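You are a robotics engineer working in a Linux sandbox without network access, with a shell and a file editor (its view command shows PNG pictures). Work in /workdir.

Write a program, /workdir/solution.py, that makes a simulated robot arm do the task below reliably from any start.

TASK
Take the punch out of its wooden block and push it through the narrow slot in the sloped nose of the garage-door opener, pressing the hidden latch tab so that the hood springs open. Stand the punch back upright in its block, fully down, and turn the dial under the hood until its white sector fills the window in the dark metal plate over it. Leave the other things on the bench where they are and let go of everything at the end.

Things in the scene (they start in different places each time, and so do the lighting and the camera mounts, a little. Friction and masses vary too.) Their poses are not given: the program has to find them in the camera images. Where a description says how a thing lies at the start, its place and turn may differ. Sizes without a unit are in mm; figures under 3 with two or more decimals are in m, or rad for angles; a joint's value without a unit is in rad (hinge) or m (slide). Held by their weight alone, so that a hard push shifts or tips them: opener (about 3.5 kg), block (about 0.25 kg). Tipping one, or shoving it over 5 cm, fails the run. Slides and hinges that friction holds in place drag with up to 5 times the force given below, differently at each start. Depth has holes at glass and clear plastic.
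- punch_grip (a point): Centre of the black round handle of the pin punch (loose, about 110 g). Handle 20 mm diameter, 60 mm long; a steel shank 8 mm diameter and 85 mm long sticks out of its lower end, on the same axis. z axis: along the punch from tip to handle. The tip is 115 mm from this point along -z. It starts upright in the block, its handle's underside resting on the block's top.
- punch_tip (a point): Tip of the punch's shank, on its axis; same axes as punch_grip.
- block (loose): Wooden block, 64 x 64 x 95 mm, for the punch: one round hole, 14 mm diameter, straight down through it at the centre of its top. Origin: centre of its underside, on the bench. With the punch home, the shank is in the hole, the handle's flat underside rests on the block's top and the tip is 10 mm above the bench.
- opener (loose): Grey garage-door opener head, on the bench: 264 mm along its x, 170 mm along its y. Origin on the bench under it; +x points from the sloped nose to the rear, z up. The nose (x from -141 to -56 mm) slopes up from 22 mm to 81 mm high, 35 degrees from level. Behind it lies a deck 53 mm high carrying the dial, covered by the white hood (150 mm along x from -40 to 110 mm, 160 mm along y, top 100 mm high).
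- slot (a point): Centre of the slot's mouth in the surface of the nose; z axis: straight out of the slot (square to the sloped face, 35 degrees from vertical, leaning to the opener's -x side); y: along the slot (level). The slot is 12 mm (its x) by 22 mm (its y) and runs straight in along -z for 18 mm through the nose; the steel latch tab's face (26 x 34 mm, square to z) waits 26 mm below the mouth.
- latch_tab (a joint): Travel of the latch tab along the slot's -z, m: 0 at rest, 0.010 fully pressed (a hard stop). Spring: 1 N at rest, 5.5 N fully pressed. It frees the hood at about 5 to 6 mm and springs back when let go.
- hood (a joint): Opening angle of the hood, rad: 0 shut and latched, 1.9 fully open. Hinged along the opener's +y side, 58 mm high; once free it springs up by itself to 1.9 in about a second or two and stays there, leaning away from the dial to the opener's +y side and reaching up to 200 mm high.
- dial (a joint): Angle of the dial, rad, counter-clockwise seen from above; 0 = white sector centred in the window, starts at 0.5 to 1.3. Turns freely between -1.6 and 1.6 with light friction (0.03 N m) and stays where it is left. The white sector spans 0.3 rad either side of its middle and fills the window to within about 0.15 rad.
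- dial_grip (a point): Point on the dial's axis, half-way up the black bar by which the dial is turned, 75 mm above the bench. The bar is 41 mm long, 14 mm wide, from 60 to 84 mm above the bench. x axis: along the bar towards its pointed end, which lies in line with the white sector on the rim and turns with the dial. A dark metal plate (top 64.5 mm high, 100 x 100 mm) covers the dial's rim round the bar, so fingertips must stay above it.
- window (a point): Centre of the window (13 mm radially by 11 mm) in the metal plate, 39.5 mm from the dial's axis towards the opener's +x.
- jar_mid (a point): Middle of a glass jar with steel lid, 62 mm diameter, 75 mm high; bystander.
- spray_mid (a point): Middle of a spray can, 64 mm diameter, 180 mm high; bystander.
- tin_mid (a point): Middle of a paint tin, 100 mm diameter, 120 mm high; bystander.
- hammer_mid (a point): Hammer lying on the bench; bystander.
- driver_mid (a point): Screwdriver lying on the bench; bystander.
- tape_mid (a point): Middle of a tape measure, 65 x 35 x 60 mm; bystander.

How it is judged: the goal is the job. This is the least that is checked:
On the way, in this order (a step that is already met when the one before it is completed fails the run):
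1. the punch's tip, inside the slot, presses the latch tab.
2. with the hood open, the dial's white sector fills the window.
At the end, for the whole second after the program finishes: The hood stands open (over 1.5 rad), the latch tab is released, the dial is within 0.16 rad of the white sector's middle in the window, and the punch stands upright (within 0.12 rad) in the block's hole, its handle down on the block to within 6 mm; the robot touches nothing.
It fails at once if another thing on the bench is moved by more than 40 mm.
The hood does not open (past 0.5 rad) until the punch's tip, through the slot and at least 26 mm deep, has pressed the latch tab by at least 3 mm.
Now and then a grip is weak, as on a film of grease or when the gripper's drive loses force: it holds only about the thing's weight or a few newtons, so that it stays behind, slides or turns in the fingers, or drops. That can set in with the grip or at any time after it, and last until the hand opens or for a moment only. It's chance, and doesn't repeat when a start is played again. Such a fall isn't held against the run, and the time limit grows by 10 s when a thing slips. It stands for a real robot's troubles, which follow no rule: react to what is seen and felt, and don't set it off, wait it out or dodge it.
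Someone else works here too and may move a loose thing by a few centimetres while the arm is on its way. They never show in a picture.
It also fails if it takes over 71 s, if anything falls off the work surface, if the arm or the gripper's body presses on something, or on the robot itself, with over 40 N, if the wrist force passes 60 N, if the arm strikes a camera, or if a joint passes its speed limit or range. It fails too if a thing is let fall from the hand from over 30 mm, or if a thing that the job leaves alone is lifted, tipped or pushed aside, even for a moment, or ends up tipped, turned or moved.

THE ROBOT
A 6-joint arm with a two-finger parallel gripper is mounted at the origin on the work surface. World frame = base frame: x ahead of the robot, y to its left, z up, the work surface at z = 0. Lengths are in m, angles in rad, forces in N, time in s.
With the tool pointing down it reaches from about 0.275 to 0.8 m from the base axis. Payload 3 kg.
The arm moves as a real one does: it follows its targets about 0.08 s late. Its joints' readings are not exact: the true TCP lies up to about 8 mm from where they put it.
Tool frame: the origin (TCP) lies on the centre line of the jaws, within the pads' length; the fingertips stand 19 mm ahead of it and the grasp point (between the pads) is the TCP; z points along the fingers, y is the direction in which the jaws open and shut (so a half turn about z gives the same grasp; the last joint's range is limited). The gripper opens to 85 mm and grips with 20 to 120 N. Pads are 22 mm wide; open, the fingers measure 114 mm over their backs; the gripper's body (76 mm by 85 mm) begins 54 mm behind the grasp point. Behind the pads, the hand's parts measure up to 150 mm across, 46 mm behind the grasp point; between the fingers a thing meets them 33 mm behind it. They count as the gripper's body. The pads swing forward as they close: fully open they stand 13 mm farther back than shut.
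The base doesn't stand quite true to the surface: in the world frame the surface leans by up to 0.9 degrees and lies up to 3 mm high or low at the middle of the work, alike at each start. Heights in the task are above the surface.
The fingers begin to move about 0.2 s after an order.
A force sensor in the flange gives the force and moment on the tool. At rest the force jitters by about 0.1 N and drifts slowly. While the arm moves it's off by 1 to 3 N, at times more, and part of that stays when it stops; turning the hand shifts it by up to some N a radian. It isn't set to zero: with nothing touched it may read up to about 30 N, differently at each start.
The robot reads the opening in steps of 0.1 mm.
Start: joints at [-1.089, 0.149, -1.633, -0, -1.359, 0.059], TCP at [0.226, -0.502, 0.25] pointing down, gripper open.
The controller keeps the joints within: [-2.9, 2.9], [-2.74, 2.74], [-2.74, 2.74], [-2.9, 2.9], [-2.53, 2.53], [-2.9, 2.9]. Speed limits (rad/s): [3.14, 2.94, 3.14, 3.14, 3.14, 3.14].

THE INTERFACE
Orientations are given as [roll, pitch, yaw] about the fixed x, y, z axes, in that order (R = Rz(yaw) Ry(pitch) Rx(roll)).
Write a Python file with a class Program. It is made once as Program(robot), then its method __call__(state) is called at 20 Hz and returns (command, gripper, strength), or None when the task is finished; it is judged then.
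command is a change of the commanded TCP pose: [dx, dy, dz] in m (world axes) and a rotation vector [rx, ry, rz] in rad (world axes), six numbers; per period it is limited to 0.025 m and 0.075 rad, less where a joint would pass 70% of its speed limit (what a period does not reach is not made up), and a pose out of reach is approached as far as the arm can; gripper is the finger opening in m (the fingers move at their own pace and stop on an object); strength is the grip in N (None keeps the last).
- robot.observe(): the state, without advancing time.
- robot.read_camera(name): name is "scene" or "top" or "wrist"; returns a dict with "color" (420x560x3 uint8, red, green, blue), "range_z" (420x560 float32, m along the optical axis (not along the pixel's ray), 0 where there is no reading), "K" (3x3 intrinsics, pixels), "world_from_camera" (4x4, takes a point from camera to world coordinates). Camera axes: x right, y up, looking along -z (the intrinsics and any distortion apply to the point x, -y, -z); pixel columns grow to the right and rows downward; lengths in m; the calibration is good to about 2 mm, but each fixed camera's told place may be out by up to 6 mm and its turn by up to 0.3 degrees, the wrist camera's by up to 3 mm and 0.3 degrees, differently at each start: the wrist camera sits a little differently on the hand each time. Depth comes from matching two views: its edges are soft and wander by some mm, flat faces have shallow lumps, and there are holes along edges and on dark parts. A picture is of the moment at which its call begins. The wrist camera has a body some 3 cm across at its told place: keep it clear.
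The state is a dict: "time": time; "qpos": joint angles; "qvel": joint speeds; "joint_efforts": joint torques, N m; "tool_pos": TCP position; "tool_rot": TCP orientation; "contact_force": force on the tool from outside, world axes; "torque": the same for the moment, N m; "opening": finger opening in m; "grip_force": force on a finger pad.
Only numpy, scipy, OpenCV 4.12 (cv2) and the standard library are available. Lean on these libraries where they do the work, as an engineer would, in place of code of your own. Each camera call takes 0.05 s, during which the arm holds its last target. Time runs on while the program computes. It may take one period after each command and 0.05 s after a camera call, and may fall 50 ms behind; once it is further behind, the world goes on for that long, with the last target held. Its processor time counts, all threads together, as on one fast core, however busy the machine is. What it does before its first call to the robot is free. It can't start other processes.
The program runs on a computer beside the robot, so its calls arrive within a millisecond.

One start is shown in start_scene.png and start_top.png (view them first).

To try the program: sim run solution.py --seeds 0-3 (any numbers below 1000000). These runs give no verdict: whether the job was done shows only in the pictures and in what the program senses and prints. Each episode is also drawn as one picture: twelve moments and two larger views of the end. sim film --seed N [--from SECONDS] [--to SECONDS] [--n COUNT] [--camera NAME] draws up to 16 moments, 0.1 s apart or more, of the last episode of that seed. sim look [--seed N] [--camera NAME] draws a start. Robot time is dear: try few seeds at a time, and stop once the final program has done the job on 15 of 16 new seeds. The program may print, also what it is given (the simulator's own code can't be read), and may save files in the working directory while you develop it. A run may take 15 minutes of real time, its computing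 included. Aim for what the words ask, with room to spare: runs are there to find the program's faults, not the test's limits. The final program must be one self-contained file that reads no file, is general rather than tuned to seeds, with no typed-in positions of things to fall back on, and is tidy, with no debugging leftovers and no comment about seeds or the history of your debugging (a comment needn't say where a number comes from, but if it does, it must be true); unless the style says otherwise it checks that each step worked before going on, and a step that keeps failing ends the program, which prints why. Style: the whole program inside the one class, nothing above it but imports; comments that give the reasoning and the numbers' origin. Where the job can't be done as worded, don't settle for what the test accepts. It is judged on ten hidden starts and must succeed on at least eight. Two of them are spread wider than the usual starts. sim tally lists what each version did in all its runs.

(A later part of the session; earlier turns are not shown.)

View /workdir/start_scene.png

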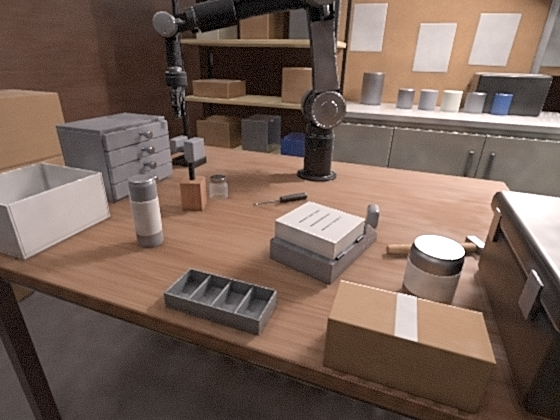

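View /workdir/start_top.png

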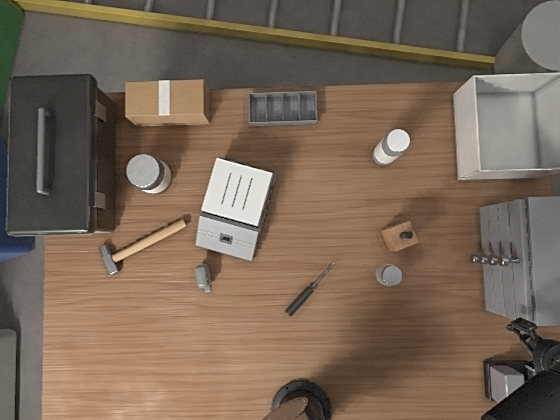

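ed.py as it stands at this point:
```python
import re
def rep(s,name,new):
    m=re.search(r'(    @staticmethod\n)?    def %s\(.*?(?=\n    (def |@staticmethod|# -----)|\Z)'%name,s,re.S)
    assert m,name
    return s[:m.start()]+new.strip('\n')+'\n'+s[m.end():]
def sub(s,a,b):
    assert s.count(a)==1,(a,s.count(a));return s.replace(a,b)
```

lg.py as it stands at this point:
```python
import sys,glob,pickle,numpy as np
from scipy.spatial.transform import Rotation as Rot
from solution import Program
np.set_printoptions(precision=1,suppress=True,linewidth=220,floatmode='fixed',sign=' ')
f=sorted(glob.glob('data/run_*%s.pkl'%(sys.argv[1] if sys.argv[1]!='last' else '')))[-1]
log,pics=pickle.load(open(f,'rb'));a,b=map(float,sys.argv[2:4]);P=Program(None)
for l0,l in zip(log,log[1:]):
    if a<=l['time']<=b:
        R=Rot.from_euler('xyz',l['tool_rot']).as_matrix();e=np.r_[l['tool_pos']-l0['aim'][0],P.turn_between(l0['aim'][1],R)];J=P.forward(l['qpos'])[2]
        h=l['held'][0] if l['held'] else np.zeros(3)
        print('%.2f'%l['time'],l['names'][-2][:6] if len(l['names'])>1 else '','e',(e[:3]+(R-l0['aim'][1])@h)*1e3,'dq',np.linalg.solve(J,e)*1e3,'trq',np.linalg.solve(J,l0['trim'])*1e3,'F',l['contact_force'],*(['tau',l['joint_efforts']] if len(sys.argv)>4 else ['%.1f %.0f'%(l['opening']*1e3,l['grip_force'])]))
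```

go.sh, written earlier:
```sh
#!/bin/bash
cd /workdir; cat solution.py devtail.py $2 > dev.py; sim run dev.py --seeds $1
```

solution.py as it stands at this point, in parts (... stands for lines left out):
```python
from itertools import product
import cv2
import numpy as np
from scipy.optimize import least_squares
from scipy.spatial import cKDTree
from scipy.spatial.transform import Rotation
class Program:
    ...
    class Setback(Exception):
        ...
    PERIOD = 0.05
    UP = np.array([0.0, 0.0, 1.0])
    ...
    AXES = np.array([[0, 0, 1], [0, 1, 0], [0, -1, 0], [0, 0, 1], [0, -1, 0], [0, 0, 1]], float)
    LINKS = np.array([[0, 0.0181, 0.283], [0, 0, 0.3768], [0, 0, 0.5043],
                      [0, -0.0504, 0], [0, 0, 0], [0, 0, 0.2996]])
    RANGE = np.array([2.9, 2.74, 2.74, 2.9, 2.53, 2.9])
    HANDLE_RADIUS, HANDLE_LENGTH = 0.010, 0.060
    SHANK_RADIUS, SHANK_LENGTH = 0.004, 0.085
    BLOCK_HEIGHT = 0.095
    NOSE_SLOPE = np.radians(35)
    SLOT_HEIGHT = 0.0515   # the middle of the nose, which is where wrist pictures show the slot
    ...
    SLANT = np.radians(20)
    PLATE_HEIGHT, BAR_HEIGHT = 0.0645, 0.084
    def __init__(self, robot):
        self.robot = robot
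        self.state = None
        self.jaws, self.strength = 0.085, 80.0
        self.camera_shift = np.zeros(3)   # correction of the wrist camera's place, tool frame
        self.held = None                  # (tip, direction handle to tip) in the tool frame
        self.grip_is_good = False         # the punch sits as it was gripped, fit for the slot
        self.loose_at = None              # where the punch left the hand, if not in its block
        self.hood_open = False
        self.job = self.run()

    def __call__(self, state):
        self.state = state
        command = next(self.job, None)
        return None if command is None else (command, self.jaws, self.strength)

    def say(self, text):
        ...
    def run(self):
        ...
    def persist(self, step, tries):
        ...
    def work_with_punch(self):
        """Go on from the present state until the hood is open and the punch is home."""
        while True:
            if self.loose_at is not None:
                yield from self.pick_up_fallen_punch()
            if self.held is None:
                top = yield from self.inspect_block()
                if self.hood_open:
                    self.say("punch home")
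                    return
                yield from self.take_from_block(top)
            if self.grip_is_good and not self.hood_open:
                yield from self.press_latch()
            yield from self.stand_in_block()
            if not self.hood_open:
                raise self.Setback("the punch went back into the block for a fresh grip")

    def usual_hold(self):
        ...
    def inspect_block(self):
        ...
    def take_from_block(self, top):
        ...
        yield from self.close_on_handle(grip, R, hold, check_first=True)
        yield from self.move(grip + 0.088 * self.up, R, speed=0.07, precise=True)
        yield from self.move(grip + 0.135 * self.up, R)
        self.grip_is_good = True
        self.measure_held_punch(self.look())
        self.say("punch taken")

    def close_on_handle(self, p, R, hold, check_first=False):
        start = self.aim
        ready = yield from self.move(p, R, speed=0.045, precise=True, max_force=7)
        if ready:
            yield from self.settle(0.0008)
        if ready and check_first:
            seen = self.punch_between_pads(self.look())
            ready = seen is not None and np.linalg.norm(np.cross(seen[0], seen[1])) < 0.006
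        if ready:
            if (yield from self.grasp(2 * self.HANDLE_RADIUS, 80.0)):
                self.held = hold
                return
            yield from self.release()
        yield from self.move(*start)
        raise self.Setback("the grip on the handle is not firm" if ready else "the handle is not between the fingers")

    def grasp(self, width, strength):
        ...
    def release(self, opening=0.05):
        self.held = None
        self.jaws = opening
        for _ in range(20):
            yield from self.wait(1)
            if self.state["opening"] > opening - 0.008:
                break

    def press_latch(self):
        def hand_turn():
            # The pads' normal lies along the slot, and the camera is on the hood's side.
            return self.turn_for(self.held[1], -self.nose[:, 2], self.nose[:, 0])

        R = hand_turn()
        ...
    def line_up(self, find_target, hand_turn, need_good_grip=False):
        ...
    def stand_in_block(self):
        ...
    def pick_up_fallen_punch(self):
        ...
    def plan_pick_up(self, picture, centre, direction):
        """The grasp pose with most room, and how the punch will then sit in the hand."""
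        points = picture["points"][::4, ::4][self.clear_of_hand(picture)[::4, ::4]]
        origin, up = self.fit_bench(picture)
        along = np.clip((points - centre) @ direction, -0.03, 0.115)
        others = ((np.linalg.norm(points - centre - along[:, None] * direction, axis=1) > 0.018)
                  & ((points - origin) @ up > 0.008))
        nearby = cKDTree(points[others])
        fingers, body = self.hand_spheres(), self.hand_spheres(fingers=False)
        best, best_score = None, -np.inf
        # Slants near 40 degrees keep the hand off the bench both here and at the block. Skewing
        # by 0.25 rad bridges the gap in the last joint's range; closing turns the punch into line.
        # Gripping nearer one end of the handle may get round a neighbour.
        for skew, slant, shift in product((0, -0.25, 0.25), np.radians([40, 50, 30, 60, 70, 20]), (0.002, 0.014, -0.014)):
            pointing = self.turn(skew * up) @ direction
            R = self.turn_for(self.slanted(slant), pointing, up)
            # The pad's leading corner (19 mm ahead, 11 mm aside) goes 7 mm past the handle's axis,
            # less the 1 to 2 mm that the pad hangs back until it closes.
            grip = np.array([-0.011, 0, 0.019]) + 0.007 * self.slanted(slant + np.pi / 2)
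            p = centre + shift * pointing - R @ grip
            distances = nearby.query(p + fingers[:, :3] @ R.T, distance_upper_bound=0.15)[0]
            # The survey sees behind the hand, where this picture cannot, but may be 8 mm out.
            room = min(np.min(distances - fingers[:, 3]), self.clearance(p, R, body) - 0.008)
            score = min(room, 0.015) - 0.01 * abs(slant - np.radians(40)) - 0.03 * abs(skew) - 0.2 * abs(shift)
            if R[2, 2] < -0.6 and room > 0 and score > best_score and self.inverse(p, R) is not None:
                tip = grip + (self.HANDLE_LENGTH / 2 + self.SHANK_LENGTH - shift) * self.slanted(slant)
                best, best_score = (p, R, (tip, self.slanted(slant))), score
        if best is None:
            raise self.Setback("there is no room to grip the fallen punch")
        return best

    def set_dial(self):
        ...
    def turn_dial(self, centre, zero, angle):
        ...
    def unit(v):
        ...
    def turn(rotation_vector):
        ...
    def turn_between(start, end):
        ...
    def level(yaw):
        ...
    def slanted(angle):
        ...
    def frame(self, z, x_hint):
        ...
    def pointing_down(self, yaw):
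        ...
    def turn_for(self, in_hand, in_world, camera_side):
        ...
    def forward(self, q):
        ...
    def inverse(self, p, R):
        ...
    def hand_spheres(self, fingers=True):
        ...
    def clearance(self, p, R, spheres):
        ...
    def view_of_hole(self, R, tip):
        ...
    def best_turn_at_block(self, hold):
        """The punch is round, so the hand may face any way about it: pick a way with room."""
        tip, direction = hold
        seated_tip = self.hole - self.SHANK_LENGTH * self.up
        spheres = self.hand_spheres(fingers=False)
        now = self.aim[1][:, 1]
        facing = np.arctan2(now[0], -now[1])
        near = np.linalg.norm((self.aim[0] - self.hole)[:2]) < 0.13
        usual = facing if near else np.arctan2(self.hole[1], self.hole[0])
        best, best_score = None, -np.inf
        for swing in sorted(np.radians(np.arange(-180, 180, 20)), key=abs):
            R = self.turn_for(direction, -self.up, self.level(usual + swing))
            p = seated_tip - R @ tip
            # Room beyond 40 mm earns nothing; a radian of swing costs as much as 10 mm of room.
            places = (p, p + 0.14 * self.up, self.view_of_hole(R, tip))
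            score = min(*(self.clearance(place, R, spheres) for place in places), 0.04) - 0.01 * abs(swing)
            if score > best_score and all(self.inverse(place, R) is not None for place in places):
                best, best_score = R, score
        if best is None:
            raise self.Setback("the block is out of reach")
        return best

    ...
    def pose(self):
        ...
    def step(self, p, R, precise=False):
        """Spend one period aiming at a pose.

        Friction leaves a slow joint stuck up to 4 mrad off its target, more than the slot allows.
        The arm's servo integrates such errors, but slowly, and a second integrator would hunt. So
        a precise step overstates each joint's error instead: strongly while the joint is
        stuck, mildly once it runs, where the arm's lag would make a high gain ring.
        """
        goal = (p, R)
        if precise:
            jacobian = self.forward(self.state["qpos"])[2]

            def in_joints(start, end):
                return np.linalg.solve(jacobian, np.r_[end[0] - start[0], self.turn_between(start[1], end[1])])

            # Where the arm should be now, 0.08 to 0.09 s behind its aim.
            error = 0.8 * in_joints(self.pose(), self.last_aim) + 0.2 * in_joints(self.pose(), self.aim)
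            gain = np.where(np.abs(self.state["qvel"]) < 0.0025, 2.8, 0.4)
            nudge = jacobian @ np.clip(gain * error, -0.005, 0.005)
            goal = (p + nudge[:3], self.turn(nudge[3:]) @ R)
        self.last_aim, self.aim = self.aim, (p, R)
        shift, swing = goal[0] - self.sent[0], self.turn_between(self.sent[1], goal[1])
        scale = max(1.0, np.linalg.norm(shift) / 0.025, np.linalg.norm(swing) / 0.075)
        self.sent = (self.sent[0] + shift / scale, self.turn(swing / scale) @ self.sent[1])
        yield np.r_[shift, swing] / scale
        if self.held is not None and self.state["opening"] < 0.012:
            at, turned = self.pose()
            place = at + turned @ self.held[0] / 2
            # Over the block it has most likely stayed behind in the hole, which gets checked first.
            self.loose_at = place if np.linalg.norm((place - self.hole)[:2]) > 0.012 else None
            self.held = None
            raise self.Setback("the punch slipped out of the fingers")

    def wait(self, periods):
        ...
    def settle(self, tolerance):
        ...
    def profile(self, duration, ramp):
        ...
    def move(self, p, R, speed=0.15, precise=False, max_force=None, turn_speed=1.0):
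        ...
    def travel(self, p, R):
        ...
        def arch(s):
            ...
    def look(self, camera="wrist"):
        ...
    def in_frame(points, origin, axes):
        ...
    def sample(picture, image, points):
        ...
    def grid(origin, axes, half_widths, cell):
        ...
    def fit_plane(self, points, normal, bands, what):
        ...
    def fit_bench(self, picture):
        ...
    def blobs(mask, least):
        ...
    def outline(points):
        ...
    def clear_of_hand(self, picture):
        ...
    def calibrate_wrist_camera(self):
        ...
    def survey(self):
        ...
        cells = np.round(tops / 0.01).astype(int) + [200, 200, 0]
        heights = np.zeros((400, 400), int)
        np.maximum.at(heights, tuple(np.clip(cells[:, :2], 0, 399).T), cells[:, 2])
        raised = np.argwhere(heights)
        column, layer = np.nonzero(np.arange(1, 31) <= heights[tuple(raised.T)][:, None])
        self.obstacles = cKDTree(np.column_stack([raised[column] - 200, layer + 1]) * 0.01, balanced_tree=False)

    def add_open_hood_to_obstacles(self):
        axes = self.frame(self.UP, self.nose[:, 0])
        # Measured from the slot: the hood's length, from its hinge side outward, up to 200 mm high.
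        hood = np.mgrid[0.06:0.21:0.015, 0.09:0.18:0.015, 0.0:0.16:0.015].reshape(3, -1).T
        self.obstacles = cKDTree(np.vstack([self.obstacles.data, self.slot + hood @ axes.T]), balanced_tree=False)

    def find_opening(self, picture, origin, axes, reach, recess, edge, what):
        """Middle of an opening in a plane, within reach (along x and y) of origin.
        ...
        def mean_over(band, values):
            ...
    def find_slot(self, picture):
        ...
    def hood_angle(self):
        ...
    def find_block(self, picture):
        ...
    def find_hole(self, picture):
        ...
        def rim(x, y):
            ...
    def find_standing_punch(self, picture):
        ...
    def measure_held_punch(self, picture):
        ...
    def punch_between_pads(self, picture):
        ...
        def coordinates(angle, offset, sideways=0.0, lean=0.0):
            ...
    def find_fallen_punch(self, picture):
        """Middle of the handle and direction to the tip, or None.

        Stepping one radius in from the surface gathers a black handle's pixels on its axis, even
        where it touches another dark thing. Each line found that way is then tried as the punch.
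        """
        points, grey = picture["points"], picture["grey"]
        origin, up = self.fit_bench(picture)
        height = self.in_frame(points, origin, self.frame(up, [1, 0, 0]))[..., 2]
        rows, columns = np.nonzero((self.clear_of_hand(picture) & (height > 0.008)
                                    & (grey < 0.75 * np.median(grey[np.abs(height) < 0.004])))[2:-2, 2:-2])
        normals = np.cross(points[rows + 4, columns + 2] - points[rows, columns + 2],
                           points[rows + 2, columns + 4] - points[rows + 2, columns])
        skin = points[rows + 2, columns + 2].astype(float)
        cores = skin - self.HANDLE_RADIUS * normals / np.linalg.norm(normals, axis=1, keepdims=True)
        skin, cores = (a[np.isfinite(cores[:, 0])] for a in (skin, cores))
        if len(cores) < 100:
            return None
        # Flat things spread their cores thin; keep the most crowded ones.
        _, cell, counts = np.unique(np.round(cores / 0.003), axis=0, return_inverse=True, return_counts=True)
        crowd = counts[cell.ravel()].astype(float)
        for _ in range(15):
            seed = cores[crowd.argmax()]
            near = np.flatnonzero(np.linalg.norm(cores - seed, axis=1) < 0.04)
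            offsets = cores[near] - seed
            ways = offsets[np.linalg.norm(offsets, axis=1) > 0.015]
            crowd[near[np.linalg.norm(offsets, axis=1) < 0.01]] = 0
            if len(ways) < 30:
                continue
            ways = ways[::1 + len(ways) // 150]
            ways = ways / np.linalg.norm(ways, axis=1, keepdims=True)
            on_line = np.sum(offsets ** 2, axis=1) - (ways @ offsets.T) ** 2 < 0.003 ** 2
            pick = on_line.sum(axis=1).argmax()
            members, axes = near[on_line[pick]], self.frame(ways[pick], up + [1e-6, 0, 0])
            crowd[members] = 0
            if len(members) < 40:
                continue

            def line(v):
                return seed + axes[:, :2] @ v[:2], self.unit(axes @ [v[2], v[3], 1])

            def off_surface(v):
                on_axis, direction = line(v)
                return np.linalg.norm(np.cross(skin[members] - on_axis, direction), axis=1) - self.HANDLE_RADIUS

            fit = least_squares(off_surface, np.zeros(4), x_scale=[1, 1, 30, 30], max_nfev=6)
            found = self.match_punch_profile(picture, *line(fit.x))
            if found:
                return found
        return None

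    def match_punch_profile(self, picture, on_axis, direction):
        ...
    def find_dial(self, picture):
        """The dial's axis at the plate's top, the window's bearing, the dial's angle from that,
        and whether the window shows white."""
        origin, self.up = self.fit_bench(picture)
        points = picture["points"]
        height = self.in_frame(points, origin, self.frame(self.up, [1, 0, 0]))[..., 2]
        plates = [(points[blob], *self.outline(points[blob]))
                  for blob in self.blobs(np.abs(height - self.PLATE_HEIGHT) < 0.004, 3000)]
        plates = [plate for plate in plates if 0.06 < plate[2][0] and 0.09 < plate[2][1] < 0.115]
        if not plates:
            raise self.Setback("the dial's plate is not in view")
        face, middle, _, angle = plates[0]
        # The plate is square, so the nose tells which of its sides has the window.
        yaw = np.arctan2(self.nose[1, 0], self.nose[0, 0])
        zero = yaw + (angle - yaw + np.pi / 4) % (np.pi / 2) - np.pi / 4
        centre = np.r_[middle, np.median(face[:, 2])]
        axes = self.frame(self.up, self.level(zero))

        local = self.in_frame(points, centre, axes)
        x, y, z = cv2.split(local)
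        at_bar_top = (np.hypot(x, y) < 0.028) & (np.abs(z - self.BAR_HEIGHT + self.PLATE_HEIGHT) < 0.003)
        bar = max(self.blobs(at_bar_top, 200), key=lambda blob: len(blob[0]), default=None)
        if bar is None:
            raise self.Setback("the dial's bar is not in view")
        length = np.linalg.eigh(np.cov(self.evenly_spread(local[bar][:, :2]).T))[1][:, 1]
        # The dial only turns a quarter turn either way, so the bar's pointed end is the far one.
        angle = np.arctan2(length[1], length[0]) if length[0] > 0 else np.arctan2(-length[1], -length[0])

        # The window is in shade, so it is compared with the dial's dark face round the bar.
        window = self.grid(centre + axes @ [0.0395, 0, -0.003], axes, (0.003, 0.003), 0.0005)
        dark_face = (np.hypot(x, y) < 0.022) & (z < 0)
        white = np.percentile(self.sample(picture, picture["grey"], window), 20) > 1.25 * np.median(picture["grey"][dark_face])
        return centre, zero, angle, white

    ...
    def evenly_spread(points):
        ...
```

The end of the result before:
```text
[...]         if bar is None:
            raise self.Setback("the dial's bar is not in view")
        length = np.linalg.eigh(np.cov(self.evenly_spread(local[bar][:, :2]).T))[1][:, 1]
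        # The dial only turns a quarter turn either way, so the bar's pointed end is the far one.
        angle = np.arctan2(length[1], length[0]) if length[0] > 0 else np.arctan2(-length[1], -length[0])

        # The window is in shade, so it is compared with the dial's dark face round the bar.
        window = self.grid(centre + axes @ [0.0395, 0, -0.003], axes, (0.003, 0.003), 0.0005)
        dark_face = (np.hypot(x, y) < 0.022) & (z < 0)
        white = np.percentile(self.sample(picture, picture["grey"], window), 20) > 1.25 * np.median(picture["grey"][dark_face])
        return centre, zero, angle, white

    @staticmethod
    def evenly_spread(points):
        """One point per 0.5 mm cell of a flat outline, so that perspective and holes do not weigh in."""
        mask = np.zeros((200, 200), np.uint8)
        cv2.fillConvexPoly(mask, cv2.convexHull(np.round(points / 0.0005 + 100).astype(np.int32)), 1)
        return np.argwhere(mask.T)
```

```bash
cd /workdir; cat > e8.py <<'E'
from ed import *
s=open('solution.py').read()
s=re.sub(r'\bseed\b','anchor',s)
s=sub(s,'''        # The dial only turns a quarter turn either way, so the bar's pointed end is the far one.
        angle = np.arctan2(length[1], length[0]) if length[0] > 0 else np.arctan2(-length[1], -length[0])
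''','''        # The outline repeats every half turn. The dial lies between 0 and its stop at 1.6 rad, so
        # the half turn centred on 0.8 rad settles which end is the pointed one.
        angle = 0.8 + (np.arctan2(length[1], length[0]) - 0.8 + np.pi / 2) % np.pi - np.pi / 2
''')
s=sub(s,'''        dark_face = (np.hypot(x, y) < 0.022) & (z < 0)
        white = np.percentile(self.sample(picture, picture["grey"], window), 20) > 1.25 * np.median(picture["grey"][dark_face])
''','''        dark_face = np.median(picture["grey"][(np.hypot(x, y) < 0.022) & (z < 0)])
        white = np.percentile(self.sample(picture, picture["grey"], window), 20) > 1.25 * dark_face
''')
s=sub(s,'''        # by 0.25 rad bridges the gap in the last joint's range; closing turns the punch into line.
        # Gripping nearer one end of the handle may get round a neighbour.
        for skew, slant, shift in product((0, -0.25, 0.25), np.radians([40, 50, 30, 60, 70, 20]), (0.002, 0.014, -0.014)):
''','''        # by 0.25 rad bridges the gap in the last joint's range; the lean that this leaves in the
        # hand is measured afterwards. Gripping nearer one end may get round a neighbour.
        slants = np.radians([40, 50, 30, 60, 70, 20])
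        for skew, slant, shift in product((0, -0.25, 0.25), slants, (0.002, 0.014, -0.014)):
''')
s=sub(s,'''            # Room beyond 40 mm earns nothing; a radian of swing costs as much as 10 mm of room.
            places = (p, p + 0.14 * self.up, self.view_of_hole(R, tip))
''','''            places = (p, p + 0.14 * self.up, self.view_of_hole(R, tip))
            # Room beyond 40 mm earns nothing; a radian of swing costs as much as 10 mm of room.
''')
s=sub(s,'''        # Flat things spread their cores thin; keep the most crowded ones.''','''        # Flat things spread their cores thin, so the most crowded places are tried first.''')
s=sub(s,'''strongly while the joint is
        stuck, mildly once it runs, where the arm's lag would make a high gain ring.''','''strongly while the joint is stuck,
        mildly once it runs, where the arm's lag would make a high gain ring. The two gains were
        chosen on a friction model of the joints fitted to logged moves.''')
s=sub(s,'''    def add_open_hood_to_obstacles(self):
''','''    def add_open_hood_to_obstacles(self):
        """The survey saw the hood shut; later moves must clear the place where it will stand."""
''')
s=sub(s,'''    def close_on_handle(self, p, R, hold, check_first=False):
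''','''    def close_on_handle(self, p, R, hold, check_first=False):
        """Go to a grasp pose and grip, or back out. hold is how the punch should then sit."""
''')
s=sub(s,'''        if ready and check_first:
''','''        if ready and check_first:   # the punch's axis must pass close by the TCP
''')
s=sub(s,'''        if self.held is not None and self.state["opening"] < 0.012:
''','''        if self.held is not None and self.state["opening"] < 0.012:   # far less than the handle's 20 mm
''')
s=sub(s,'''        self.hood_open = False
        self.job''','''        self.hood_open = False
        self.aim = self.last_aim = None   # the pose wanted in this period and in the one before
        self.sent = None                  # the pose that the commands so far add up to
        self.up = self.UP                 # the bench's normal, as last seen
        self.slot = self.nose = None      # the slot's mouth, and its axes (x uphill, z outward)
        self.hole = None                  # the mouth of the block's hole
        self.obstacles = None             # k-d tree of points that fill the things on the bench
        self.job''')
open('solution.py','w').write(s)
E
python3 e8.py; awk 'length>120' solution.py; cat > f4.py <<'E'
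def _fault(s,r,names):
    if 'press_latch' in names and not hasattr(s,'w'): s.w=.0196
    if hasattr(s,'w') and r[1]>0: s.t1=1
    if hasattr(s,'w') and not hasattr(s,'t1'):
        lim=2.0 if abs(s.camera_shift[0])>.002 else 3.5
        if s.state['grip_force']>lim: s.w+=.000006
        return r[0],s.w,20
    return r
Program.FAULT=_fault
E
./go.sh 4-5 f4.py; python3 lg.py last 7 14 | sed 's/dq.*F/F/' | awk 'NR%8==0'
```

```text
seed 4: ran (34.65 s)
  peaks (forces smoothed over 0.04 s; joint_speed as a share of its limit): {'wrist_N': 15.0, 'joint_speed': 0.34}
  printed:
      1.9 s     #2 top [ 571.1 -361.1  162.9] rel [ 1.1  0.2 59.5]
      2.6 s     #3 top [ 570.9 -360.4  162.8] rel [ 1.1  1.  59.5]
      4.3 s     #4 between [ 40.    0.6 112.5]
      7.2 s     #5 held [ 39.2  -0.3 110.2] 20.0
      7.2 s  punch taken
      9.3 s     #6 held [ 39.1  -0.2 110. ] 20.0
      9.3 s     slot [533.1  39.6  54.7] rel [-2.  -3.3 56.2]
     10.5 s     #7 held [ 39.2  -0.2 109.8] 20.0
     10.5 s     slot [533.5  39.7  54.8] rel [-0.3 -0.4 20.1]
     13.8 s     hood 1.98
     15.6 s     hood 1.97
     15.6 s     hood 1.96
     15.6 s     #11 held [ 37.4   0.  109.9] 19.4
     15.6 s  hood open
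     17.9 s     #12 held [ 38.   -0.4 110.4] 19.4
     17.9 s     hole [ 570.1 -361.1  103.5] rel [ 1.2  1.1 49.7]
     18.9 s     #13 held [ 37.9  -0.8 110.3] 19.3
     18.9 s     hole [ 570.4 -361.2  103.4] rel [-0.3  0.  20.4]
     24.2 s     #14 top [ 571.  -361.9  162.8] rel [ 0.8 -0.5 59.4]
     24.2 s  punch home
     26.0 s     #15 dial [661.3   6.6  69.8] zero -0.260 ang 1.030 False
     27.6 s     #16 dial [661.3   5.1  69.5] zero -0.265 ang 1.049 False
     33.3 s     #17 dial [662.2   4.6  69.8] zero -0.269 ang 0.023 True
     33.3 s  dial set, +0.02 rad from the middle
     33.3 s  done
    id 220132660 maxcpu 0.287 shift [-1.8 -0.5  0. ]
seed 5: ran (34.75 s)
  peaks (forces smoothed over 0.04 s; joint_speed as a share of its limit): {'wrist_N': 15.25, 'joint_speed': 0.3}
  printed:
      1.5 s     #2 top [ 404.1 -342.6  161.3] rel [ 0.3  0.7 59.5]
      2.2 s     #3 top [ 404.8 -342.6  161.4] rel [ 0.8  0.9 59.6]
      3.9 s     #4 between [ 37.4   0.6 110.8]
      6.8 s     #5 held [ 39.    0.3 110. ] 20.1
      6.8 s  punch taken
      9.2 s     #6 held [ 38.8   0.1 109.7] 20.0
      9.2 s     slot [520.7 207.8  54.1] rel [-1.7  2.6 56.4]
     10.3 s     #7 held [ 38.8   0.1 109.5] 20.1
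     10.3 s     slot [521.  208.2  54.2] rel [-0.1 -0.8 20.1]
     13.7 s     hood 1.99
     15.4 s     hood 2.00
     15.4 s     hood 1.98
     15.4 s     #11 held [ 36.5   0.4 108.1] 19.6
     15.4 s  hood open
     17.9 s     #12 held [ 37.    0.1 108.5] 19.6
     17.9 s     hole [ 404.3 -343.3  101.7] rel [ 0.6 -0.1 50.4]
     18.9 s     #13 held [ 37.1   0.1 108.4] 19.6
     18.9 s     hole [ 404.7 -343.5  101.7] rel [-0.3  0.2 19.8]
     24.2 s     #14 top [ 405.7 -344.3  161.3] rel [ 1.9 -1.  59.6]
     24.2 s  punch home
     26.7 s     #15 dial [651.7 190.8  68.9] zero -0.139 ang 0.742 False
     28.1 s     #16 dial [651.9 190.   68.9] zero -0.143 ang 0.749 False
     33.4 s     #17 dial [652.2 189.5  68.9] zero -0.151 ang 0.055 True
     33.4 s  dial set, +0.05 rad from the middle
     33.4 s  done
    id 220132919 maxcpu 0.244 shift [-2.9 -1.3  0. ]
seed 4 drawn, picture: /workdir/pics/film_35_4.png
seed 5 drawn, picture: /workdir/pics/film_35_5.png
2 run
7.35 travel e [-12.5 -20.2   2.1] F [  1.9 -11.7  -2.1] 19.7 10
7.75 travel e [ -7.2 -23.6   3.9] F [  1.9 -10.0  -3.2] 19.7 9
8.15 travel e [ -0.6 -25.6   6.3] F [  1.6 -11.4  -2.8] 19.8 7
8.55 travel e [  7.0 -25.8   8.3] F [ 1.7 -9.0 -3.4] 19.8 6
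8.95 travel e [ 0.8 -1.0  3.7] F [-1.1 -9.7 -3.3] 19.8 4
9.40 move e [-0.6  1.1  2.4] F [ -0.0 -10.9  -2.8] 19.9 3
9.80 move e [-2.5 -0.0  2.0] F [ -0.4 -11.1  -3.2] 19.9 1
10.20 move e [-0.1 -0.2  0.4] F [ -0.2 -10.6  -3.3] 19.9 1
10.65 move e [-0.3  0.6  2.0] F [ -0.6 -10.7  -3.4] 19.9 1
11.05 move e [-0.7  0.2  1.5] F [ -0.3 -10.7  -2.8] 19.9 1
11.45 move e [-0.8 -0.2  1.2] F [ -0.9 -10.6  -3.2] 19.9 1
11.85 move e [-0.3  0.6  1.9] F [ -0.8 -10.9  -2.8] 19.9 1
12.25 move e [-0.5  0.1  1.6] F [ -0.2 -10.8  -3.0] 19.9 1
12.65 move e [-0.6 -0.3  1.4] F [ -0.6 -11.4  -3.2] 19.9 1
13.05 move e [-0.5  0.1  1.7] F [ -2.3 -10.5  -1.0] 19.9 1
13.45 wait e [-0.1 -0.1 -0.1] F [ -2.4 -10.8  -0.2] 19.9 2
13.90 move e [ 3.8 -0.8 -2.7] F [-1.6 -9.9 -1.6] 19.9 2
```

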